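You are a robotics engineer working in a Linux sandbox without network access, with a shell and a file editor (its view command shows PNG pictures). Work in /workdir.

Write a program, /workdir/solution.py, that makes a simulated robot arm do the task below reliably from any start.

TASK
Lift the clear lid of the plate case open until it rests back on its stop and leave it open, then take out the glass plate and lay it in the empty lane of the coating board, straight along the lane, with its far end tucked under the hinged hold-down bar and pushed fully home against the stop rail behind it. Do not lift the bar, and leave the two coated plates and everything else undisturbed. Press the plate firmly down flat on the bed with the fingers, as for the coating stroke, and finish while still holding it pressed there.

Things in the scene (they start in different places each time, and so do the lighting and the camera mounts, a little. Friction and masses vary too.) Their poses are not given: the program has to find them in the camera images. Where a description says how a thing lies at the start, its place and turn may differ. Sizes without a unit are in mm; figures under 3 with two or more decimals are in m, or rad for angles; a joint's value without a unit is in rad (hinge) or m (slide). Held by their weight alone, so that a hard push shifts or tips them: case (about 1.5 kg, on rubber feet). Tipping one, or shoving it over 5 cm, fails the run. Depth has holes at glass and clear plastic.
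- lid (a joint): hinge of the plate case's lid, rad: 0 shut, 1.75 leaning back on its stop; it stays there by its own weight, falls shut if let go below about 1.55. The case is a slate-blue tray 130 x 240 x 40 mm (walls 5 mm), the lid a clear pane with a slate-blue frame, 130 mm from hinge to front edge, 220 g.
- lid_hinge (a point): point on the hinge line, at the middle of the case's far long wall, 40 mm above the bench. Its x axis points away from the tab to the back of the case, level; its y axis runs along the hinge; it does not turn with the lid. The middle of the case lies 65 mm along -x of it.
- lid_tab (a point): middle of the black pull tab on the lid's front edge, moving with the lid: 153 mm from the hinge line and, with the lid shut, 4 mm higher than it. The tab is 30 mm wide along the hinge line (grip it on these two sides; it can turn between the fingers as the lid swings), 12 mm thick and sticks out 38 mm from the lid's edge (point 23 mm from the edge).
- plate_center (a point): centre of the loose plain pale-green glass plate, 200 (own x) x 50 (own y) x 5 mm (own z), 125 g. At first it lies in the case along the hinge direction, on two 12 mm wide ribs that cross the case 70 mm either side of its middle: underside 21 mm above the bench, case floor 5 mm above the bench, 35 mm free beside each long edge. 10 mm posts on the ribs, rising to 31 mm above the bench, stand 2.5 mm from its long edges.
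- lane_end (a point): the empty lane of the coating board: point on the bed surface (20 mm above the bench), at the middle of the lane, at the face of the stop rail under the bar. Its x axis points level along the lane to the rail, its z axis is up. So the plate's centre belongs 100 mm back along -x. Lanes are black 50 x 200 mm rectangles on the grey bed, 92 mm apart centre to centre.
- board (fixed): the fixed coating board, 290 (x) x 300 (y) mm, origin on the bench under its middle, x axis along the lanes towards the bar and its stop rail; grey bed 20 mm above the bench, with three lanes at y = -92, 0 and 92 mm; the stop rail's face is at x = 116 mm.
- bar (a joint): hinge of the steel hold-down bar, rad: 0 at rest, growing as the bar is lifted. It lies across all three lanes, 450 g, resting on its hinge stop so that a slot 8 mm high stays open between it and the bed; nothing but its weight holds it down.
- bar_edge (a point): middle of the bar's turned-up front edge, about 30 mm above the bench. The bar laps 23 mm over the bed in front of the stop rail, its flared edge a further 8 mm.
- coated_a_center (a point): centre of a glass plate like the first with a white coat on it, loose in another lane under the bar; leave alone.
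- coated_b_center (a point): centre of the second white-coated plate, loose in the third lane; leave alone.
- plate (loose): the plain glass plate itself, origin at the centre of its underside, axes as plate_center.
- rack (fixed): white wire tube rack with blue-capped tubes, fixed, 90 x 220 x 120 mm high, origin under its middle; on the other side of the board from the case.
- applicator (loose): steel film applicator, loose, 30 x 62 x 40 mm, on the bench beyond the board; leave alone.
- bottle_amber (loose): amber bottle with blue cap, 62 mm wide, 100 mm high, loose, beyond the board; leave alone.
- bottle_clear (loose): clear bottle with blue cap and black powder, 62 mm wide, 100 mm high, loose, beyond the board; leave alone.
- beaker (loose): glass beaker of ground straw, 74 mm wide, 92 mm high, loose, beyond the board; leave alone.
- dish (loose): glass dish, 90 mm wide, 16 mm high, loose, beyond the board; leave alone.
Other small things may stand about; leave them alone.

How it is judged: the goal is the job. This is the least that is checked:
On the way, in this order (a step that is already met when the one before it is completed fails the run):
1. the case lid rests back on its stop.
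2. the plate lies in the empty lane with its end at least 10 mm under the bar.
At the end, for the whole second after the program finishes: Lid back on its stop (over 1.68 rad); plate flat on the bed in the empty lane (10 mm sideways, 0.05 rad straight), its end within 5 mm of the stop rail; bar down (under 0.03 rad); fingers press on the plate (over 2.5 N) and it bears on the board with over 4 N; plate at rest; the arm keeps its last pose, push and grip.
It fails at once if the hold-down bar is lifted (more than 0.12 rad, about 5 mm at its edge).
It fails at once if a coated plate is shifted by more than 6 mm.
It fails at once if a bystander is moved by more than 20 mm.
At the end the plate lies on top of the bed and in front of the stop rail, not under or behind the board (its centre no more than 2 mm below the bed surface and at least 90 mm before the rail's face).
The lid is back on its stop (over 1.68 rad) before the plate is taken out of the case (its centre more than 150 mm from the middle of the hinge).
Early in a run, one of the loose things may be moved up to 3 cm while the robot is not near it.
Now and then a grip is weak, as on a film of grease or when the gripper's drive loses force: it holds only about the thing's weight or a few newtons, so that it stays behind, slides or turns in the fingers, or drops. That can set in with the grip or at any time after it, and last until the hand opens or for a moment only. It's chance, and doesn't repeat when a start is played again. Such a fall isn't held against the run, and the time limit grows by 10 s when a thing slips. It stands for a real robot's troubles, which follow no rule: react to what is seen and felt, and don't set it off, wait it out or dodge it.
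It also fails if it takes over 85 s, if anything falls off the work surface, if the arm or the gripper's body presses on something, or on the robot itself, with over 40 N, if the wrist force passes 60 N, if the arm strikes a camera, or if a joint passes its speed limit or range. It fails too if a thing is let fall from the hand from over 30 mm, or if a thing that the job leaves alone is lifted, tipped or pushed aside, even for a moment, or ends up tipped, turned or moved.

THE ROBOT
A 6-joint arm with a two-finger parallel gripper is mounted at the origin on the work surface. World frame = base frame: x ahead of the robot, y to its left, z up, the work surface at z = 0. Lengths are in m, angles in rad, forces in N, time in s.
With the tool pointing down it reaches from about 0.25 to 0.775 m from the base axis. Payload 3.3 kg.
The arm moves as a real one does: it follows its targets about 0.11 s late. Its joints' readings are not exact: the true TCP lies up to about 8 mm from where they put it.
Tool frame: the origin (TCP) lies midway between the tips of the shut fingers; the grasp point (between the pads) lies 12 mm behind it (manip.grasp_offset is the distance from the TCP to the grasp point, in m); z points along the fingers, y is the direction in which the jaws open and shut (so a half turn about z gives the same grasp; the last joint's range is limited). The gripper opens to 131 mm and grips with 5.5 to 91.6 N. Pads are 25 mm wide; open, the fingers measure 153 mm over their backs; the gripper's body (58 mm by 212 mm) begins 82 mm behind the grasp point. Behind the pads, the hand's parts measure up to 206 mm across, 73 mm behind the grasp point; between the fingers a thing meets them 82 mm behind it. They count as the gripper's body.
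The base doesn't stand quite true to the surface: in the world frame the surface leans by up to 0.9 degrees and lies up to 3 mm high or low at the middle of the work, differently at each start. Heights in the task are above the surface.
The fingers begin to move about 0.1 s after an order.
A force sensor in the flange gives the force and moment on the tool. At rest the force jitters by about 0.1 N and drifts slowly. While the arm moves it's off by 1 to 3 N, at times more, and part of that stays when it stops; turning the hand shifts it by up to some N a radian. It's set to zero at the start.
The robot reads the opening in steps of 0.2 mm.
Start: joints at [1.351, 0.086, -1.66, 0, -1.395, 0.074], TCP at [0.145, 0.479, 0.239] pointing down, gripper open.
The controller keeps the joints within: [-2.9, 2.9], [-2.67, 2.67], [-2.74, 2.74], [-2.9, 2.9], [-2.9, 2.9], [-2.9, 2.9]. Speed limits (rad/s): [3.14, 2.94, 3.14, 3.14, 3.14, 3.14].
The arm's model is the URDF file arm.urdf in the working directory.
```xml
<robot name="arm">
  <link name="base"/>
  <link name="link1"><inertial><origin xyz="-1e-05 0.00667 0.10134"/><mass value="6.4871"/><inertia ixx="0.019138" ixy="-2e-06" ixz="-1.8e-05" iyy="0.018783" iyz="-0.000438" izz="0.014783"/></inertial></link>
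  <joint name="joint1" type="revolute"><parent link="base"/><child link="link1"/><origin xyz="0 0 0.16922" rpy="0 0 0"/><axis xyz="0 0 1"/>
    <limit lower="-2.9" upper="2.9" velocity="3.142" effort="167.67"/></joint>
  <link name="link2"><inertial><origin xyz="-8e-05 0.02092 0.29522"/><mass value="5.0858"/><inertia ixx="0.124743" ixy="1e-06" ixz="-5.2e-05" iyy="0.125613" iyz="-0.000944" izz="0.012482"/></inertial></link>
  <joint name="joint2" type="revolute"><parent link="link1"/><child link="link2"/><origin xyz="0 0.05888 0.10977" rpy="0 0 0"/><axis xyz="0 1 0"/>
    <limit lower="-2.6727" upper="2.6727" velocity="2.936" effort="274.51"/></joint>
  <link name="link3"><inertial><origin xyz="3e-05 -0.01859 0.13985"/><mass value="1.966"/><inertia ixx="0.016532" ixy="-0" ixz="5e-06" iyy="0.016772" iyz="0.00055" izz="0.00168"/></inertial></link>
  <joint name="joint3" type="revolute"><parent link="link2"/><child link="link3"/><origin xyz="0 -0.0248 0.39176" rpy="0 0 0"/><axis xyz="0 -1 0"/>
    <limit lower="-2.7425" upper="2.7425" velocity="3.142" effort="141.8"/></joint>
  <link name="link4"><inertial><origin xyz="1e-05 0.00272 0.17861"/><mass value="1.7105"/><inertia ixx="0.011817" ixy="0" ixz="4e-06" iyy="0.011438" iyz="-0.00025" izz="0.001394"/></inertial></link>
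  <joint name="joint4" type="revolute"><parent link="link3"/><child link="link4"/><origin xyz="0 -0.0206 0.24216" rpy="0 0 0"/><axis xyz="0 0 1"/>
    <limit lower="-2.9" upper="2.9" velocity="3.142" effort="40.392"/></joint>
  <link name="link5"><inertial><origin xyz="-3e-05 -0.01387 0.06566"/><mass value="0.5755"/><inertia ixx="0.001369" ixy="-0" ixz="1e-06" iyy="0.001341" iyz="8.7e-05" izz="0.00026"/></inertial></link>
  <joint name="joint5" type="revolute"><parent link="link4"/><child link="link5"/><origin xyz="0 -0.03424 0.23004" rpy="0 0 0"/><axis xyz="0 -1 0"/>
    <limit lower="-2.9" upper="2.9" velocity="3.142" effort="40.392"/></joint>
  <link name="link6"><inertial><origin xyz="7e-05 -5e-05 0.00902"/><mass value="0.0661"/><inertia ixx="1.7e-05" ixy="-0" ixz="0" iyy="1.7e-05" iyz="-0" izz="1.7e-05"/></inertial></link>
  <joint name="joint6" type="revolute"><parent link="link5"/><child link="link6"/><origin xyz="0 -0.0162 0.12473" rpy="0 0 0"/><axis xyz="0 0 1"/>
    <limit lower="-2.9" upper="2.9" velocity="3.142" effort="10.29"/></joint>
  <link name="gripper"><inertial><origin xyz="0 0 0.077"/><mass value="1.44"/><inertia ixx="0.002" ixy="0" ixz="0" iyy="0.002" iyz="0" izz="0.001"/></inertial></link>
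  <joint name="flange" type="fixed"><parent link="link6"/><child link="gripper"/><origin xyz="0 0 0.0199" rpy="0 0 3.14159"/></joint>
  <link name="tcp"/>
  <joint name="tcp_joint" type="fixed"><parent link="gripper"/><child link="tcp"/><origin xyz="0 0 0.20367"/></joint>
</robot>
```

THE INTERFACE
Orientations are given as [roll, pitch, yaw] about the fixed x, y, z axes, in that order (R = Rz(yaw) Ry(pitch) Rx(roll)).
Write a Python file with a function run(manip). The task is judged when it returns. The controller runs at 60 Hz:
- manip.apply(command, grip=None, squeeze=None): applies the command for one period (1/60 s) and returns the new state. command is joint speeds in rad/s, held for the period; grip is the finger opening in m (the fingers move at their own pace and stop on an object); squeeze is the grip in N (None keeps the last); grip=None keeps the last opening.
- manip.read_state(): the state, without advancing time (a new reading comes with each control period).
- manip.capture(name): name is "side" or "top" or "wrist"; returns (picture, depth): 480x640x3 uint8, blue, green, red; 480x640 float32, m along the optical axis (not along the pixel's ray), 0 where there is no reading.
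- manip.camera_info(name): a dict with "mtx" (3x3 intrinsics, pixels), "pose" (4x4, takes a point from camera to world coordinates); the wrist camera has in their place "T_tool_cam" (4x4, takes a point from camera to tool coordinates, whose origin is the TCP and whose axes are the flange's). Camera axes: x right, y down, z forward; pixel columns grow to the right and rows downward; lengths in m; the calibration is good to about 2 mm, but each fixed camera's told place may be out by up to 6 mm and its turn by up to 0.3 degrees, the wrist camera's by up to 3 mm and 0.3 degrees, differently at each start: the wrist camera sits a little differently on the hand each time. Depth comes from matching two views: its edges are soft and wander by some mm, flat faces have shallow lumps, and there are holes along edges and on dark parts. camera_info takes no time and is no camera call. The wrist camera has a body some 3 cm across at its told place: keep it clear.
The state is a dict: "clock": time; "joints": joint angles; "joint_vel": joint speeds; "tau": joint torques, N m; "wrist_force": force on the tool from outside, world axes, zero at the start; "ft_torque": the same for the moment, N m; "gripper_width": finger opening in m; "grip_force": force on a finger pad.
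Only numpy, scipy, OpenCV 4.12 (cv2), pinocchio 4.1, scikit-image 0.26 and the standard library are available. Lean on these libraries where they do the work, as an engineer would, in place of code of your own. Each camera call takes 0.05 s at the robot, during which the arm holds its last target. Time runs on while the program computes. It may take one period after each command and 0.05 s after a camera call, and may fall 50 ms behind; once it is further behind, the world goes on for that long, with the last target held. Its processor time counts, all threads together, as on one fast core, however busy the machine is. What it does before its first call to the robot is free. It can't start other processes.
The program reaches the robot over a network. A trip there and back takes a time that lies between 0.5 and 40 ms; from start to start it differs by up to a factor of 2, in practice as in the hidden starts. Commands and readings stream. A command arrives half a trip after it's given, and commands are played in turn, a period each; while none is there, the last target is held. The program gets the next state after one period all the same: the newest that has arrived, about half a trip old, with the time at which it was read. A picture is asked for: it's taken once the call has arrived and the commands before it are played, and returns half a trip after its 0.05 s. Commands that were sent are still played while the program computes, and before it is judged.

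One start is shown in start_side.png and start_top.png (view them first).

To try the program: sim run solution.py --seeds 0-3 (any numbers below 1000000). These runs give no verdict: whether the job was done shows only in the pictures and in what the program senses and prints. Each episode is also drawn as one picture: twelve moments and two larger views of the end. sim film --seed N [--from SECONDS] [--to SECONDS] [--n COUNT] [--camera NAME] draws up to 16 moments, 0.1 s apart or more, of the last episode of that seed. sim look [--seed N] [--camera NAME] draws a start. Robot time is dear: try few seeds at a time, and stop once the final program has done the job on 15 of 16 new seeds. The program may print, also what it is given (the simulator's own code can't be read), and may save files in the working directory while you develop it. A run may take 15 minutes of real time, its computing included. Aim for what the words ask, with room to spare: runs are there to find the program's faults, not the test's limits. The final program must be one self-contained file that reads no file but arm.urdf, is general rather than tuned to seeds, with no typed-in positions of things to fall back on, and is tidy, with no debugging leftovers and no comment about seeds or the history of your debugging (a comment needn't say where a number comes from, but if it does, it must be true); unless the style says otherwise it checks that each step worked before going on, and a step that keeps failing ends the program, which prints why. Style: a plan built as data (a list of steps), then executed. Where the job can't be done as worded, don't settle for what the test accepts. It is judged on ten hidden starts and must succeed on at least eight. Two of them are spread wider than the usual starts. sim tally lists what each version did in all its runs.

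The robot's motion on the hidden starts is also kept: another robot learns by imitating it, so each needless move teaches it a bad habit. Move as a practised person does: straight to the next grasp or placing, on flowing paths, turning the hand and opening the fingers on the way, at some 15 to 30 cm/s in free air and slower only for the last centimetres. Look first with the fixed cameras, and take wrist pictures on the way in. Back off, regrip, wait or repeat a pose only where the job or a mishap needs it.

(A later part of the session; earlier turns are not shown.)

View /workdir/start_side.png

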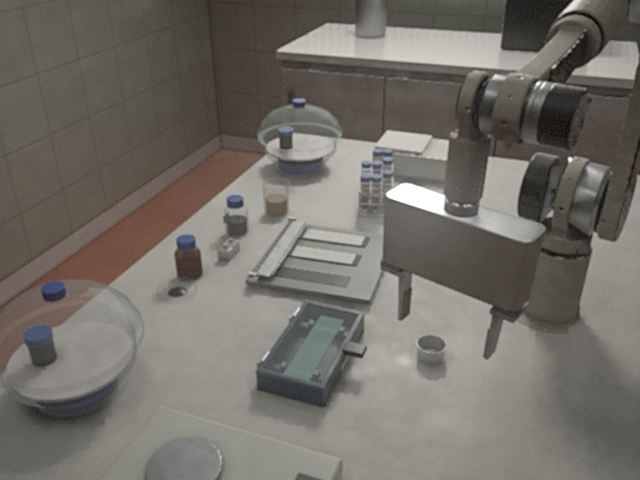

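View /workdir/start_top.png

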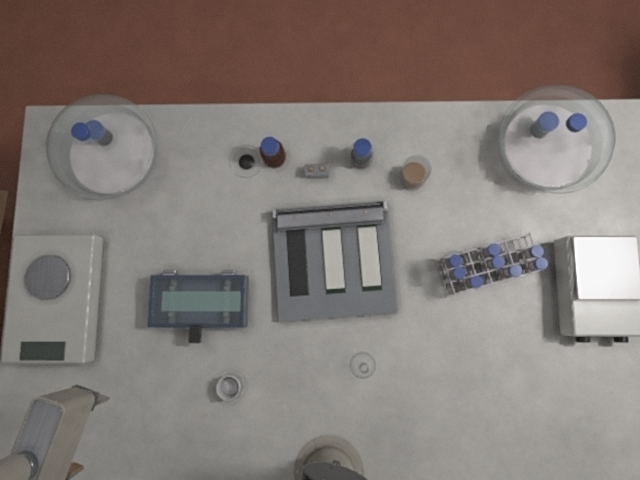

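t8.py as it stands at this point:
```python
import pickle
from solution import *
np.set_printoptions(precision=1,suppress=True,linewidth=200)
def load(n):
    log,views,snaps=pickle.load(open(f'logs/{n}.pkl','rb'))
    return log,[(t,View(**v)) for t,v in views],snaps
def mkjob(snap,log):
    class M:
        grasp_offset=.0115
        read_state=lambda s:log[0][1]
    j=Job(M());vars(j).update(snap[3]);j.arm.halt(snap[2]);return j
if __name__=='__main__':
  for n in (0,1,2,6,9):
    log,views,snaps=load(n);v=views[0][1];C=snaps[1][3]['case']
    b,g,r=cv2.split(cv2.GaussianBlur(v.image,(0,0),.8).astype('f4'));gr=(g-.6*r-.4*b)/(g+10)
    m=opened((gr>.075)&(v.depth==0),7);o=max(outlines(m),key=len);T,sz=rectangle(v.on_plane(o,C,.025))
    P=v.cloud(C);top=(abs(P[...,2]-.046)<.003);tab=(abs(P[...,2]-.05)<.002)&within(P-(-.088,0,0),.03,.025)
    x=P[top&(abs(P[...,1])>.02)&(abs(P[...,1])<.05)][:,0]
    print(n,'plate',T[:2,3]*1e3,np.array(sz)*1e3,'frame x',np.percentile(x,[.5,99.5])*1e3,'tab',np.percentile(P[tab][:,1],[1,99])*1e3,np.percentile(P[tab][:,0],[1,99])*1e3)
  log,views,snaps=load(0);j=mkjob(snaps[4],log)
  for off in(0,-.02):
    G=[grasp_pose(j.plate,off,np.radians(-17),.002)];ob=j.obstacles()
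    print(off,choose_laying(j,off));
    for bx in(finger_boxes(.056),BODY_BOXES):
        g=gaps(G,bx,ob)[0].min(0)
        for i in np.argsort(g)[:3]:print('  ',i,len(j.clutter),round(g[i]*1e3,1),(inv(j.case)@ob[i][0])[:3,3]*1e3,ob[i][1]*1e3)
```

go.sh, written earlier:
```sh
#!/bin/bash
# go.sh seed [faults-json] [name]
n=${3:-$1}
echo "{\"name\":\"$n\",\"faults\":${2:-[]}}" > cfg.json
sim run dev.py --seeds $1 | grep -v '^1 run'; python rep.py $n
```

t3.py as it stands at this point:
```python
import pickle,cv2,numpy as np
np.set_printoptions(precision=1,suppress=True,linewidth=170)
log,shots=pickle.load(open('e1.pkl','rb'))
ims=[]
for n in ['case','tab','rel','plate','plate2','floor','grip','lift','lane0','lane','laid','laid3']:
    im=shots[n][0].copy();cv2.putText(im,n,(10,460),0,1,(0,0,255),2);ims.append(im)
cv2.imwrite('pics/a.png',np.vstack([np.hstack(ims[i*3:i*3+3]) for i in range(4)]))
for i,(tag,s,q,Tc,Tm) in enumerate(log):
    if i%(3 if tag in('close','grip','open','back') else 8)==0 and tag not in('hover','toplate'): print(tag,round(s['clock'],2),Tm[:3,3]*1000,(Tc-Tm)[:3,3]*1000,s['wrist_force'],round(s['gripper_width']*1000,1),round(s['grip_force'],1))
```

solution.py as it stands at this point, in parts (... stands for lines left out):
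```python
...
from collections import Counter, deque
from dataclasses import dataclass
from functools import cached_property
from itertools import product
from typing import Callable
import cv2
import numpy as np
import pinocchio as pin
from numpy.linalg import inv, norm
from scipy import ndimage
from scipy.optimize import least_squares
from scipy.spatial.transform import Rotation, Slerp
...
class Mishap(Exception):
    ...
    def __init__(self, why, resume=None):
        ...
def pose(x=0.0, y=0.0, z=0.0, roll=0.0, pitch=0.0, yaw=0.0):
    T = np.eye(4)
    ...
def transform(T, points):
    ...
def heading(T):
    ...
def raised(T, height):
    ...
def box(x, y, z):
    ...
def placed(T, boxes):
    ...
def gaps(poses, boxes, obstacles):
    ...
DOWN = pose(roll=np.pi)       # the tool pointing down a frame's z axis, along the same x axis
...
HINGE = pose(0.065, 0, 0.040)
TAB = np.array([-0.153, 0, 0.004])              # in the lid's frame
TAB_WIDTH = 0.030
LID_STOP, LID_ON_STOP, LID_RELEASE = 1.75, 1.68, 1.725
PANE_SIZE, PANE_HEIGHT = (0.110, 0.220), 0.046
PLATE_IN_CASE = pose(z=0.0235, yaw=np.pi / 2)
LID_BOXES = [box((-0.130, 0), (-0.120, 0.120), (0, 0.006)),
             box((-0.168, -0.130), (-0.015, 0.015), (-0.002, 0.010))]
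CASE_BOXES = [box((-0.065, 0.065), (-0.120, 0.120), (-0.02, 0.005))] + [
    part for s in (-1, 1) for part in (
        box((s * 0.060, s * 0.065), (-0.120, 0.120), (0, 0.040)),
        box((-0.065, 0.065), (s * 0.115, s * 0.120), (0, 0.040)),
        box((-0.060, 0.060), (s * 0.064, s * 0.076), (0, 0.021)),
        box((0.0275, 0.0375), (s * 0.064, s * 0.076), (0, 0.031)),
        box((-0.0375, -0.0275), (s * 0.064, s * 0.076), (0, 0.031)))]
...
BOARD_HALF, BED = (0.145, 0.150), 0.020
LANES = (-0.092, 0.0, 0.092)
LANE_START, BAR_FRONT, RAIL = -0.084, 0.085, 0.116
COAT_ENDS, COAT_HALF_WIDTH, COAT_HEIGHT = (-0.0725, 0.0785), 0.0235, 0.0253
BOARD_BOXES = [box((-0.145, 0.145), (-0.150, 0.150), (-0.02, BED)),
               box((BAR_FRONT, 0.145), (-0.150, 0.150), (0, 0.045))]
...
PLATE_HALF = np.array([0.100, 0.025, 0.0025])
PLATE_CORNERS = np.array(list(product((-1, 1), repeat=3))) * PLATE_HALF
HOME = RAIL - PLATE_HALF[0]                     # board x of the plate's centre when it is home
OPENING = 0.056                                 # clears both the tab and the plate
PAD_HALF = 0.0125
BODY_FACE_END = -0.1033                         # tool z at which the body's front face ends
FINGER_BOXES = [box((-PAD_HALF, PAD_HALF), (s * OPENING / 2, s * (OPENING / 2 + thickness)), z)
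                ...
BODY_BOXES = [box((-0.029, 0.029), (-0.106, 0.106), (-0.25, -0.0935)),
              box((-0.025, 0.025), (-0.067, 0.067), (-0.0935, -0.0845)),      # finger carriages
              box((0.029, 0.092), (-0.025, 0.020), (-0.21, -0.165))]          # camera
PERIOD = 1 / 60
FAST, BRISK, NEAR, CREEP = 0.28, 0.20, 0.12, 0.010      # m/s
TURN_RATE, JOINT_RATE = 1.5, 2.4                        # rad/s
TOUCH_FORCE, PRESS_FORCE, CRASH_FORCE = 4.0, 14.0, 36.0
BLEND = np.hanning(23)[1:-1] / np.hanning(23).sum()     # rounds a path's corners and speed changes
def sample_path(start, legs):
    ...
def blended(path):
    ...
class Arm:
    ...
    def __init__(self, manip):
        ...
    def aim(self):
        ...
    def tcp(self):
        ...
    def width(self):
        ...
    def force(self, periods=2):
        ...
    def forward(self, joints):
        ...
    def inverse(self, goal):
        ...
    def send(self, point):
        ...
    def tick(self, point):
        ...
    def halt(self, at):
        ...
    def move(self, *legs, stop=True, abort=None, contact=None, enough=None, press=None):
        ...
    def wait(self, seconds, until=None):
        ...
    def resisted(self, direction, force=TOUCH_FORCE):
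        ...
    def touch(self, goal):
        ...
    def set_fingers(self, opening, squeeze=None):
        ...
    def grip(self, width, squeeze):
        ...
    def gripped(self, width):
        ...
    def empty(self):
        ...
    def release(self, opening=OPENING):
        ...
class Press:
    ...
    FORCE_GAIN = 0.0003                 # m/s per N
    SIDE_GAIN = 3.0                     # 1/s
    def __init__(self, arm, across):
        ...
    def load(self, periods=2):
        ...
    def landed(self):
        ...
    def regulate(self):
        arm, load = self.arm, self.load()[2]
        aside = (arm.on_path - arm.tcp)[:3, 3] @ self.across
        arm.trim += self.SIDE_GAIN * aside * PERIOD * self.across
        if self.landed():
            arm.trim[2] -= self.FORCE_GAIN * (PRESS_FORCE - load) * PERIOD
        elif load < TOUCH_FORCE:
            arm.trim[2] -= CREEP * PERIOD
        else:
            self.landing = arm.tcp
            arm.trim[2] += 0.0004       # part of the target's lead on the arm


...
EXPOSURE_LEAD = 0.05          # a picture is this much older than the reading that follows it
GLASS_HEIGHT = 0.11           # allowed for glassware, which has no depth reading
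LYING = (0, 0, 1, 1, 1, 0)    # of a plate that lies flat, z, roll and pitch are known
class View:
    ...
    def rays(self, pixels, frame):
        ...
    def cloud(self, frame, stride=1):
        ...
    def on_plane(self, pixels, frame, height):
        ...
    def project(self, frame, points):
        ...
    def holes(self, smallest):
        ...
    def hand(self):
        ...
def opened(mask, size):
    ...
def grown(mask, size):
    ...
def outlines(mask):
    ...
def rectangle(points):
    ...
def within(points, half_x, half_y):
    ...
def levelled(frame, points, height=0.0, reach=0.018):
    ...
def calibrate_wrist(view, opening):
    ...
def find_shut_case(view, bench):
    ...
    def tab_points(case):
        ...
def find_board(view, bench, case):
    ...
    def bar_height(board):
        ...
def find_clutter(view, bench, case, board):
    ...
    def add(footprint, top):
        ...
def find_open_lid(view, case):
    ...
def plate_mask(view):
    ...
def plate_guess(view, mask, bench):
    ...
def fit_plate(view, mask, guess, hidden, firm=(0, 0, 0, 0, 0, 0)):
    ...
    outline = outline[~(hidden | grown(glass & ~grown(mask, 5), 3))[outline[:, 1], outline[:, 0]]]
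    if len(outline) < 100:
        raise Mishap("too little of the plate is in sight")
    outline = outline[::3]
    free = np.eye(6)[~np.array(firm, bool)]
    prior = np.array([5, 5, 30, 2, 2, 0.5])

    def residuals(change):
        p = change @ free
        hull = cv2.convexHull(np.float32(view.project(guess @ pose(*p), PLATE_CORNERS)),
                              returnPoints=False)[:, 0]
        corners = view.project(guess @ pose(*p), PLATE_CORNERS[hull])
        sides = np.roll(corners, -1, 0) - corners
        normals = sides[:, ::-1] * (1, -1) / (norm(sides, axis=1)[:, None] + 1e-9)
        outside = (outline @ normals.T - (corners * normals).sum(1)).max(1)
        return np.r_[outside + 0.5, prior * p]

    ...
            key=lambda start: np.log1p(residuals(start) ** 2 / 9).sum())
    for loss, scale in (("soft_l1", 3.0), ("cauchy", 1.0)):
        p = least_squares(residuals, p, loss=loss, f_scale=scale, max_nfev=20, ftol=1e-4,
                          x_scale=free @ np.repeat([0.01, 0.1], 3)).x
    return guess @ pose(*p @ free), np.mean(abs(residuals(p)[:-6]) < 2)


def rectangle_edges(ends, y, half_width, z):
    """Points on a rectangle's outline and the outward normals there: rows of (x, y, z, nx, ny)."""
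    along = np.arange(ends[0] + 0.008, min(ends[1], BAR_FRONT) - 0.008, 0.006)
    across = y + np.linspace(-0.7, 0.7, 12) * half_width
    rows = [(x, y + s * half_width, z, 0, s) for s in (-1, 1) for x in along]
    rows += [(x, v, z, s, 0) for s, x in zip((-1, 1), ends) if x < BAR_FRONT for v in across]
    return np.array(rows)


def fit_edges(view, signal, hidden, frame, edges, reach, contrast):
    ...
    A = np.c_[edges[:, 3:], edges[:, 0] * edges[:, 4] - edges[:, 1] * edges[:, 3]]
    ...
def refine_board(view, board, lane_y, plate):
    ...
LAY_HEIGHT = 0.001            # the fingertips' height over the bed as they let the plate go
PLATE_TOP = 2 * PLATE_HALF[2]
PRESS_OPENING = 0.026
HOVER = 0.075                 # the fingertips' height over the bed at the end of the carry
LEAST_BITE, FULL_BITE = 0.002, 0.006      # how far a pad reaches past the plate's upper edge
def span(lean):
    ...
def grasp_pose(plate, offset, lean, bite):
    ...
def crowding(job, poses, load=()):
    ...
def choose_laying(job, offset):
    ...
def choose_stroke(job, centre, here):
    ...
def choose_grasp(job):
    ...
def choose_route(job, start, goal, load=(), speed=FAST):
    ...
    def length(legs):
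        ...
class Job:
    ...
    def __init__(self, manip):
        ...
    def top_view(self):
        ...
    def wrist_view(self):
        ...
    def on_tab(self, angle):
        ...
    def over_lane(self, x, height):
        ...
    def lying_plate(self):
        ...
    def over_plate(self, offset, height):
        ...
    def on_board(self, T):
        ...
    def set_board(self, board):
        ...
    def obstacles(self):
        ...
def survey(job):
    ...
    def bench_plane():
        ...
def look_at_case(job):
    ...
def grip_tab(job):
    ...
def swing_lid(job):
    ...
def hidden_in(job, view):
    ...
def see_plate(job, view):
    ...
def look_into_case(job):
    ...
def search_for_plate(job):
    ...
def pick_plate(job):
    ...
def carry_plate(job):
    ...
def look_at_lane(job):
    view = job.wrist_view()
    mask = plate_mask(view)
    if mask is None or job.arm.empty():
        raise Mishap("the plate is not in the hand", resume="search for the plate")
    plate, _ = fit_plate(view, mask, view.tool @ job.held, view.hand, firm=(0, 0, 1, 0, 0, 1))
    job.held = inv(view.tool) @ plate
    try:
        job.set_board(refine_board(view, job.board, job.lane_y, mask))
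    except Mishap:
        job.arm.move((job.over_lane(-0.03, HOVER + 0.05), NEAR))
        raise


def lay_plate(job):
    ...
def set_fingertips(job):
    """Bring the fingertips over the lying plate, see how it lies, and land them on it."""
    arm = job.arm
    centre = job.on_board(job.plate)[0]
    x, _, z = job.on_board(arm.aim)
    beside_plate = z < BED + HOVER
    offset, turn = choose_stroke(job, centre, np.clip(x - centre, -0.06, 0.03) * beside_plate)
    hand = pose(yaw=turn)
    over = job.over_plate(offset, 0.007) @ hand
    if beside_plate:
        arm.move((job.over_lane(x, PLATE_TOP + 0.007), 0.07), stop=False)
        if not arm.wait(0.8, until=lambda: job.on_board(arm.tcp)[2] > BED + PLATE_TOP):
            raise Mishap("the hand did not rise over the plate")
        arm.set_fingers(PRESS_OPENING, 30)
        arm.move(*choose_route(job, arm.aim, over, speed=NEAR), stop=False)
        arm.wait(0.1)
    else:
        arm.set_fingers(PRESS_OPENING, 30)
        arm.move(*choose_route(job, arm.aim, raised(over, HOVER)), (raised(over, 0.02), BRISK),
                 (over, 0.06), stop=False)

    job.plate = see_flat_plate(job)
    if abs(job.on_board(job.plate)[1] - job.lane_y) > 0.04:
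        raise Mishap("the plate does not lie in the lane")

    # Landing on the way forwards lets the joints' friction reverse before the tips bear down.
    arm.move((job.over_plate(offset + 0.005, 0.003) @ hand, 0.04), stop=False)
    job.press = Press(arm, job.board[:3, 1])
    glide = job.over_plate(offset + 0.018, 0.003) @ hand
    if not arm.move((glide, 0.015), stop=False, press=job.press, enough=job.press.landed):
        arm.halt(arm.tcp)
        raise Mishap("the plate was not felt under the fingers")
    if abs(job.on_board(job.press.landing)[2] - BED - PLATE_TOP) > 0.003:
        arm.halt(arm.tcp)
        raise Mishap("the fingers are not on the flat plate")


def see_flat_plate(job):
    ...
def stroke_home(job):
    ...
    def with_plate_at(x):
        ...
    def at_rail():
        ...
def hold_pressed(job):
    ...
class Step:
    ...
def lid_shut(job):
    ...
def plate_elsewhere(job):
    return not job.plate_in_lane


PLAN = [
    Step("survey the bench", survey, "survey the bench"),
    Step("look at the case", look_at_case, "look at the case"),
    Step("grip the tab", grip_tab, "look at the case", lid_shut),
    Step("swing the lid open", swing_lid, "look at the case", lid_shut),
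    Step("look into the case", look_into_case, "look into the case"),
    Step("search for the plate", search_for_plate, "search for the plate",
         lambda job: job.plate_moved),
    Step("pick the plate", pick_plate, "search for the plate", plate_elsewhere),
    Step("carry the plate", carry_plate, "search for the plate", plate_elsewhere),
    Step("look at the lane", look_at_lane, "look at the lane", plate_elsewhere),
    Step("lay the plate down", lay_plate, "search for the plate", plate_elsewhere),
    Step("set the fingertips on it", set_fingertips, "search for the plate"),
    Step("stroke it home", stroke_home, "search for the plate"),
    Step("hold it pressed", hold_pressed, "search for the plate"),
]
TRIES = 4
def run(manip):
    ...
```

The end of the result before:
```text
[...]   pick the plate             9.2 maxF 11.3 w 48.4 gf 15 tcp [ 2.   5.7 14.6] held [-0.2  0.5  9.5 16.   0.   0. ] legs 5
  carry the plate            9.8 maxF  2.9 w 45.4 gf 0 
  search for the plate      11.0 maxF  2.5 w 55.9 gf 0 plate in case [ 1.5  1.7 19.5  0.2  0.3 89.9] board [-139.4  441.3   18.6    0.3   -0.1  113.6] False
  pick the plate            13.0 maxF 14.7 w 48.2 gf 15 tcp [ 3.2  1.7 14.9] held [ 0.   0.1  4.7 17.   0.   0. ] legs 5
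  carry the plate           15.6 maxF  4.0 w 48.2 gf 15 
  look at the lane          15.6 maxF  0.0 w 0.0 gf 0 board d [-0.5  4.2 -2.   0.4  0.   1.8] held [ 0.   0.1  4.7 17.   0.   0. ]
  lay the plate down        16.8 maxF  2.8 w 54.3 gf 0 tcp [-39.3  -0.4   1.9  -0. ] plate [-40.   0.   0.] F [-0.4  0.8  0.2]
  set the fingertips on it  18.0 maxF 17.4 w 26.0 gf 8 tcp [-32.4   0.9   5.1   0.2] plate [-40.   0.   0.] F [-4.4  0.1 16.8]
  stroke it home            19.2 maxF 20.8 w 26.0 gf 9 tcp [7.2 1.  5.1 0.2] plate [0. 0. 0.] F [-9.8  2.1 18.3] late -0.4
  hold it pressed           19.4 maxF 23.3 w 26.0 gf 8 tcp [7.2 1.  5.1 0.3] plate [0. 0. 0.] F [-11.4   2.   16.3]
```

```bash
cd /workdir; python - <<'E'
s=open('solution.py').read()
def rep(a,b):
    global s
    assert s.count(a)==1,(s.count(a),a)
    s=s.replace(a,b)
def block(a,b,new):
    global s
    i=s.index(a);j=s.index(b,i);s=s[:i]+new+s[j:]
block("    def residuals(change):","def rectangle_edges",'''    def misses(plate):
        """How many pixels each outline point lies outside the plate's silhouette."""
        corners = view.project(plate, PLATE_CORNERS)
        corners = corners[cv2.convexHull(np.float32(corners), returnPoints=False)[:, 0]]
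        sides = np.roll(corners, -1, 0) - corners
        normals = sides[:, ::-1] * (1, -1) / (norm(sides, axis=1)[:, None] + 1e-9)
        return (outline @ normals.T - (corners * normals).sum(1)).max(1) + 0.5

    def residuals(change, start):
        return np.r_[misses(start @ pose(*change @ free)), free @ prior * change]

    plate = min((guess @ pose(shift) for shift in np.arange(-15, 16) * 0.004),
                key=lambda T: np.log1p(misses(T) ** 2 / 9).sum() + 20 * norm((T - guess)[:3, 3]))
    for loss, scale in (("soft_l1", 3.0), ("cauchy", 1.0)):
        fit = least_squares(residuals, np.zeros(len(free)), args=(plate,), loss=loss, f_scale=scale,
                            x_scale=free @ np.repeat([0.01, 0.1], 3), max_nfev=25, ftol=1e-4)
        plate = plate @ pose(*fit.x @ free)
    return plate, np.mean(abs(misses(plate)) < 2)


''')
rep("arm.trim[2] += 0.0004 ","arm.trim[2] += 0.0007 ")
rep("offset + 0.005, 0.003)","offset + 0.005, 0.0035)")
rep("offset + 0.018, 0.003)","offset + 0.018, 0.0035)")
open('solution.py','w').write(s)
E
cat > t9.py <<'E'
from t8 import *
import sys,time
ims=[]
for n in sys.argv[1:]:
  log,views,snaps=load(n)
  for t,v in views:
    if t!='search for the plate':continue
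    j=mkjob([s for s in snaps if s[0]==t][0],log);t0=time.process_time()
    m=plate_mask(v)
    if m is None: continue
    P,a=fit_plate(v,m,plate_guess(v,m,j.bench),hidden_in(j,v));d=inv(j.case)@P
    print(n,round(a,2),d[:3,3]*1e3,np.degrees(pin.rpy.matrixToRpy(d[:3,:3])),round(time.process_time()-t0,3))
    im=v.image.copy();cv2.polylines(im,[cv2.convexHull(np.int32(v.project(P,PLATE_CORNERS).round()))],1,(0,0,255));ims.append(im)
ims+=[ims[0]*0]*(-len(ims)%3)
cv2.imwrite('pics/a.png',np.vstack([np.hstack(ims[i:i+3]) for i in range(0,len(ims),3)]))
E
python t9.py f12 f13 f14
```

View /workdir/pics/a.png

```text
f12 1.0 [-15.7 -71.   33.5] [ 0.7 15.1 56.6] 0.028
f12 1.0 [-14.6 -70.8  34.3] [ 0.2 15.8 56.5] 0.024
f13 1.0 [-18.8 193.6  35. ] [  1.8   6.5 113.5] 0.037
f13 1.0 [-20.  193.6  34.1] [  3.3   6.2 113.5] 0.022
f14 1.0 [ 0.5  2.8 22.5] [ 1.2  0.2 89.9] 0.017
```

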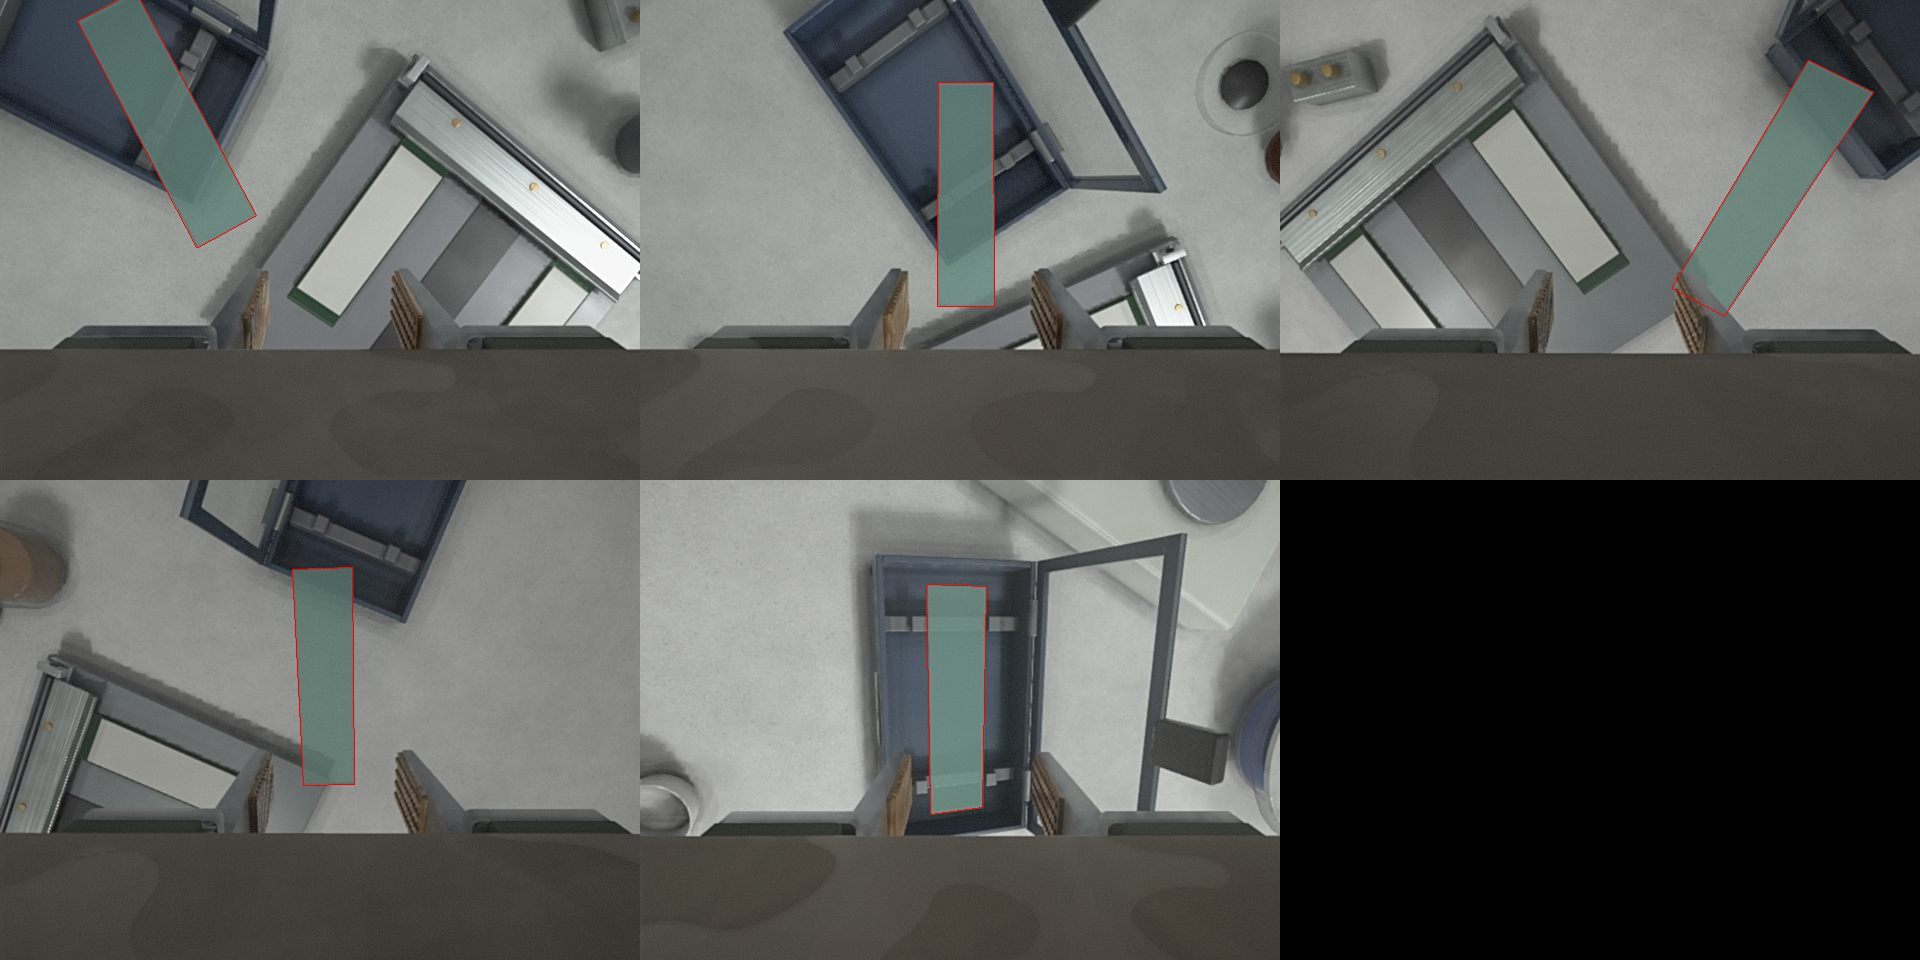

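```bash
cd /workdir; ./go.sh 5 '[["carry the plate",1,2.2,2.6,0.053]]' f5
./go.sh 7 '[["swing the lid open",1,1.65,2.0,0.04],["lay the plate down",1,0.0,0.3,0.053]]' f7
./go.sh 11 '[["carry the plate",1,0.75,1.1,0.053]]' f11; python t9.py f5 f7 f11
```

View /workdir/pics/a.png

```text
seed 5: ran (22.97 s, 0.08 s of it while the program computed)
  peaks (forces smoothed over 0.04 s; joint_speed as a share of its limit): {'wrist_N': 23.09, 'joint_speed': 0.42}
  printed:
    12.2 s, carry the plate: the plate slipped out of the fingers
    done: the plate is home, -1.0 mm and -0.002 rad off the lane's middle, pressed with 18 N
seed 5 drawn, picture: /workdir/pics/film_45_5.png
  survey the bench           0.0 maxF  0.0 w 0.0 gf 0 scale 1.0014 lane -0.092
  look at the case           1.6 maxF  4.9 w 55.9 gf 0 case d [-2.9  9.6 -1.8  0.2  0.1  1.1]
  grip the tab               3.1 maxF  8.1 w 29.9 gf 7 
  swing the lid open         5.7 maxF  9.2 w 55.9 gf 0 
  look into the case         7.0 maxF  4.3 w 55.9 gf 0 case d [-2.9 -0.2] lid -0.1 plate [-0.5  5.6 23.5  0.   0.  90. ]
  pick the plate             9.3 maxF 12.2 w 48.4 gf 15 tcp [ 2.9  6.  14.7] held [-0.2  0.5  9.3 16.   0.   0. ] legs 4
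  carry the plate           12.2 maxF  4.3 w 45.2 gf 0 
  search for the plate      14.0 maxF  5.3 w 55.9 gf 0 plate in case [ -69.2 -371.3   28.1    0.9   -0.     2.9] board [-48.   10.5  26.9   0.9   0.1  24.4] False
  pick the plate            16.3 maxF 16.2 w 49.6 gf 30 tcp [ -68.6 -371.7   26.5] held [-0.4  0.4  1.5  0.   0.1  0. ] legs 4
  carry the plate           17.7 maxF 12.1 w 49.6 gf 25 
  look at the lane          17.7 maxF  0.0 w 0.0 gf 0 board d [-0.5 -1.   0.4  0.1 -0.  -0.2] held [-1.3 -0.1  1.5  0.8 -0.4  0. ]
  lay the plate down        18.9 maxF  5.2 w 54.6 gf 0 tcp [-38.   -0.2   2.   -0. ] plate [-40.   0.   0.] F [ 3.  -0.9  0.3]
  set the fingertips on it  20.2 maxF 13.4 w 26.0 gf 7 tcp [-29.2  -0.4   5.   -0.4] plate [-39.2   0.1  -0.3] F [-0.5 -1.  13.4]
  stroke it home            21.4 maxF 21.0 w 26.0 gf 9 tcp [ 9.8 -1.2  4.9 -0.4] plate [0. 0. 0.] F [-6.4 -5.9 19.1] late -0.2
  hold it pressed           21.7 maxF 23.3 w 26.0 gf 8 tcp [ 9.9 -1.3  5.  -0.4] plate [0. 0. 0.] F [-7.3  1.5 17.1]
seed 7: ran (17.96 s, 0.06 s of it while the program computed)
  peaks (forces smoothed over 0.04 s; joint_speed as a share of its limit): {'wrist_N': 8.28, 'joint_speed': 0.41}
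  printed:
    6.9 s, look into the case: the lid is not on its stop
    10.0 s, look into the case: the lid is not on its stop
    13.1 s, look into the case: the lid is not on its stop
    16.2 s, look into the case: the lid is not on its stop
    giving up: 'look into the case' failed 4 times
seed 7 drawn, picture: /workdir/pics/film_46_7.png
  survey the bench           0.0 maxF  0.0 w 0.0 gf 0 scale 0.9972 lane 0.0
  look at the case           1.5 maxF  4.6 w 55.9 gf 0 case d [-3.   7.9 -0.2  0.1  0.6  1.1]
  grip the tab               3.0 maxF 13.1 w 29.9 gf 7 
  swing the lid open         5.5 maxF 11.3 w 55.9 gf 0 
  look into the case         6.9 maxF  3.8 w 55.9 gf 0 case d [0. 0.] lid -9.3 plate [ 0.   0.  23.5 -0.  -0.  90. ]
  look at the case           8.6 maxF  3.9 w 55.9 gf 0 case d [ 0.  0.  0. -0.  0.  0.]
  look into the case        10.0 maxF  3.9 w 55.9 gf 0 case d [0. 0.] lid -8.9 plate [ 0.   0.  23.5 -0.  -0.  90. ]
  look at the case          11.7 maxF  4.4 w 55.9 gf 0 case d [ 0.  0.  0. -0.  0.  0.]
  look into the case        13.1 maxF  4.2 w 55.9 gf 0 case d [0. 0.] lid -9.4 plate [ 0.   0.  23.5 -0.  -0.  90. ]
  look at the case          14.8 maxF  4.5 w 55.9 gf 0 case d [ 0.  0.  0. -0.  0.  0.]
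  look into the case        16.2 maxF  3.7 w 55.9 gf 0 case d [0. 0.] lid -9.0 plate [ 0.   0.  23.5 -0.  -0.  90. ]
seed 11: ran (38.91 s, 0.28 s of it while the program computed)
  peaks (forces smoothed over 0.04 s; joint_speed as a share of its limit): {'wrist_N': 27.99, 'joint_speed': 0.48}
  printed:
    12.9 s, carry the plate: the plate slipped out of the fingers
    23.4 s, stroke it home: the plate stopped 4 mm before the rail
    26.9 s, stroke it home: the hand ran into something
    30.3 s, stroke it home: the hand ran into something
    33.7 s, set the fingertips on it: the hand ran into something
    37.1 s, stroke it home: the hand ran into something
    giving up: 'stroke it home' failed 4 times
seed 11 drawn, picture: /workdir/pics/film_47_11.png
  survey the bench           0.0 maxF  0.0 w 0.0 gf 0 scale 0.9981 lane 0.092
  look at the case           3.8 maxF  3.4 w 55.9 gf 0 case d [ 9.6  8.4 -3.7  0.1 -0.2  1.2]
  grip the tab               5.4 maxF  9.9 w 29.9 gf 7 
  swing the lid open         7.9 maxF  8.1 w 55.9 gf 0 
  look into the case         9.3 maxF  4.9 w 55.9 gf 0 case d [-2.   0.1] lid -0.0 plate [ -0.6  -0.7  23.5   0.    0.  -90. ]
  pick the plate            11.6 maxF 12.9 w 48.4 gf 15 tcp [ 2.4 -1.8 14.6] held [ -1.   -0.2   9.2 -16.    0.    0.1] legs 4
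  carry the plate           12.9 maxF  5.1 w 45.2 gf 0 
  search for the plate      14.8 maxF  6.6 w 55.9 gf 0 plate in case [-16.6  17.5  38.1  -2.3   2.8 -85.4] board [  18.9 -374.8   34.4   -2.2    2.9 -101.1] False
  pick the plate            17.4 maxF  5.3 w 49.7 gf 15 tcp [-20.5  77.5  34.9] held [60.  -0.   6.6 -7.  -0.   0. ] legs 4
  carry the plate           20.1 maxF  4.7 w 49.7 gf 15 
  look at the lane          20.1 maxF  0.0 w 0.0 gf 0 board d [ 6.2  7.9 -4.2 -0.  -0.1  0.6] held [57.5  0.2  6.5 -9.9  0.4 -0. ]
  lay the plate down        21.4 maxF  3.4 w 54.1 gf 0 tcp [-96.9   0.3   2.    0. ] plate [-40.  -0.   0.] F [-1.8  1.2  0.1]
  set the fingertips on it  22.6 maxF 15.9 w 26.0 gf 7 tcp [-89.2   0.5   5.1   0. ] plate [-40.    0.3  -0.1] F [-5.5  1.9 14.8]
  stroke it home            23.4 maxF 27.9 w 26.0 gf 12 tcp [-53.8   0.3   5.1   0.1] plate [-0.  0.  0.] F [-14.2   5.7  23.4] late -4.6
  search for the plate      24.8 maxF 29.4 w 55.9 gf 0 plate in case [-143.3  475.    21.1    0.2    0.1   16.2] board [16.5 92.9 21.8  0.3 -0.  -0.1] True
  set the fingertips on it  26.4 maxF 39.2 w 26.0 gf 16 tcp [ 3.  -1.4  5.1 -0. ] plate [ 0.5  0.1 -0. ] F [-21.3   0.   33. ]
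  stroke it home            26.9 maxF 41.1 w 26.0 gf 0 tcp [ 1.5 -1.9  9.2 -0.1] plate [ 0.5  0.1 -0. ] F [-1.6  1.4  0. ] late -0.9
  search for the plate      28.2 maxF  3.6 w 55.9 gf 0 plate in case [-142.5  474.8   21.9   -0.1    0.5   16.2] board [17.3 93.  22.5 -0.1  0.3 -0.2] True
  set the fingertips on it  29.8 maxF 41.4 w 26.0 gf 17 tcp [3.3 1.3 5.  0. ] plate [ 1.3  0.7 -0.2] F [-24.8   1.9  33.1]
  stroke it home            30.3 maxF 36.0 w 26.0 gf 0 tcp [ 1.4  1.5  8.8 -0.1] plate [ 1.3  0.7 -0.2] F [-1.9  1.3  0.2] late -0.6
  search for the plate      31.7 maxF  3.4 w 55.9 gf 0 plate in case [-142.9  474.7   21.8    0.1    0.4   16.2] board [16.9 92.9 22.4  0.1  0.2 -0. ] True
  set the fingertips on it  33.7 maxF 43.5 w 26.0 gf 0 tcp [ 1.6 -0.4  8.8 -0.1] plate [ 0.9  0.6 -0.1] F [-1.6  1.3 -0. ]
  search for the plate      35.1 maxF  3.5 w 55.9 gf 0 plate in case [-143.4  474.5   21.6   -0.2   -0.2   16.2] board [16.4 92.9 22.1 -0.2 -0.4 -0.1] True
  set the fingertips on it  36.6 maxF 41.9 w 26.0 gf 17 tcp [2.5 0.9 5.  0.1] plate [ 0.4  0.6 -0.1] F [-25.3   2.5  33.3]
  stroke it home            37.1 maxF 36.3 w 26.0 gf 0 tcp [0.6 1.2 8.8 0. ] plate [ 0.4  0.6 -0.1] F [-1.7  1.4 -0. ] late -1.5
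f5 0.97 [ -69.7 -370.5   25.5] [ 1.2 -0.3  2.8] 0.025
f5 0.99 [ -69.2 -371.3   28.1] [ 0.9 -0.   2.9] 0.023
f11 1.0 [-15.4  17.1  37. ] [-0.3 -3.1 94.6] 0.017
f11 1.0 [-16.6  17.5  38.1] [ 2.3 -2.8 94.6] 0.019
f11 1.0 [-143.3  475.    21.4] [  -0.2    0.1 -163.8] 0.016
f11 1.0 [-142.8  474.7   22.1] [   0.1    0.  -163.8] 0.015
f11 1.0 [-142.7  474.7   21.5] [  -0.1   -0.8 -163.8] 0.016
f11 1.0 [-143.2  474.5   21.4] [   0.2   -0.1 -163.7] 0.016
```

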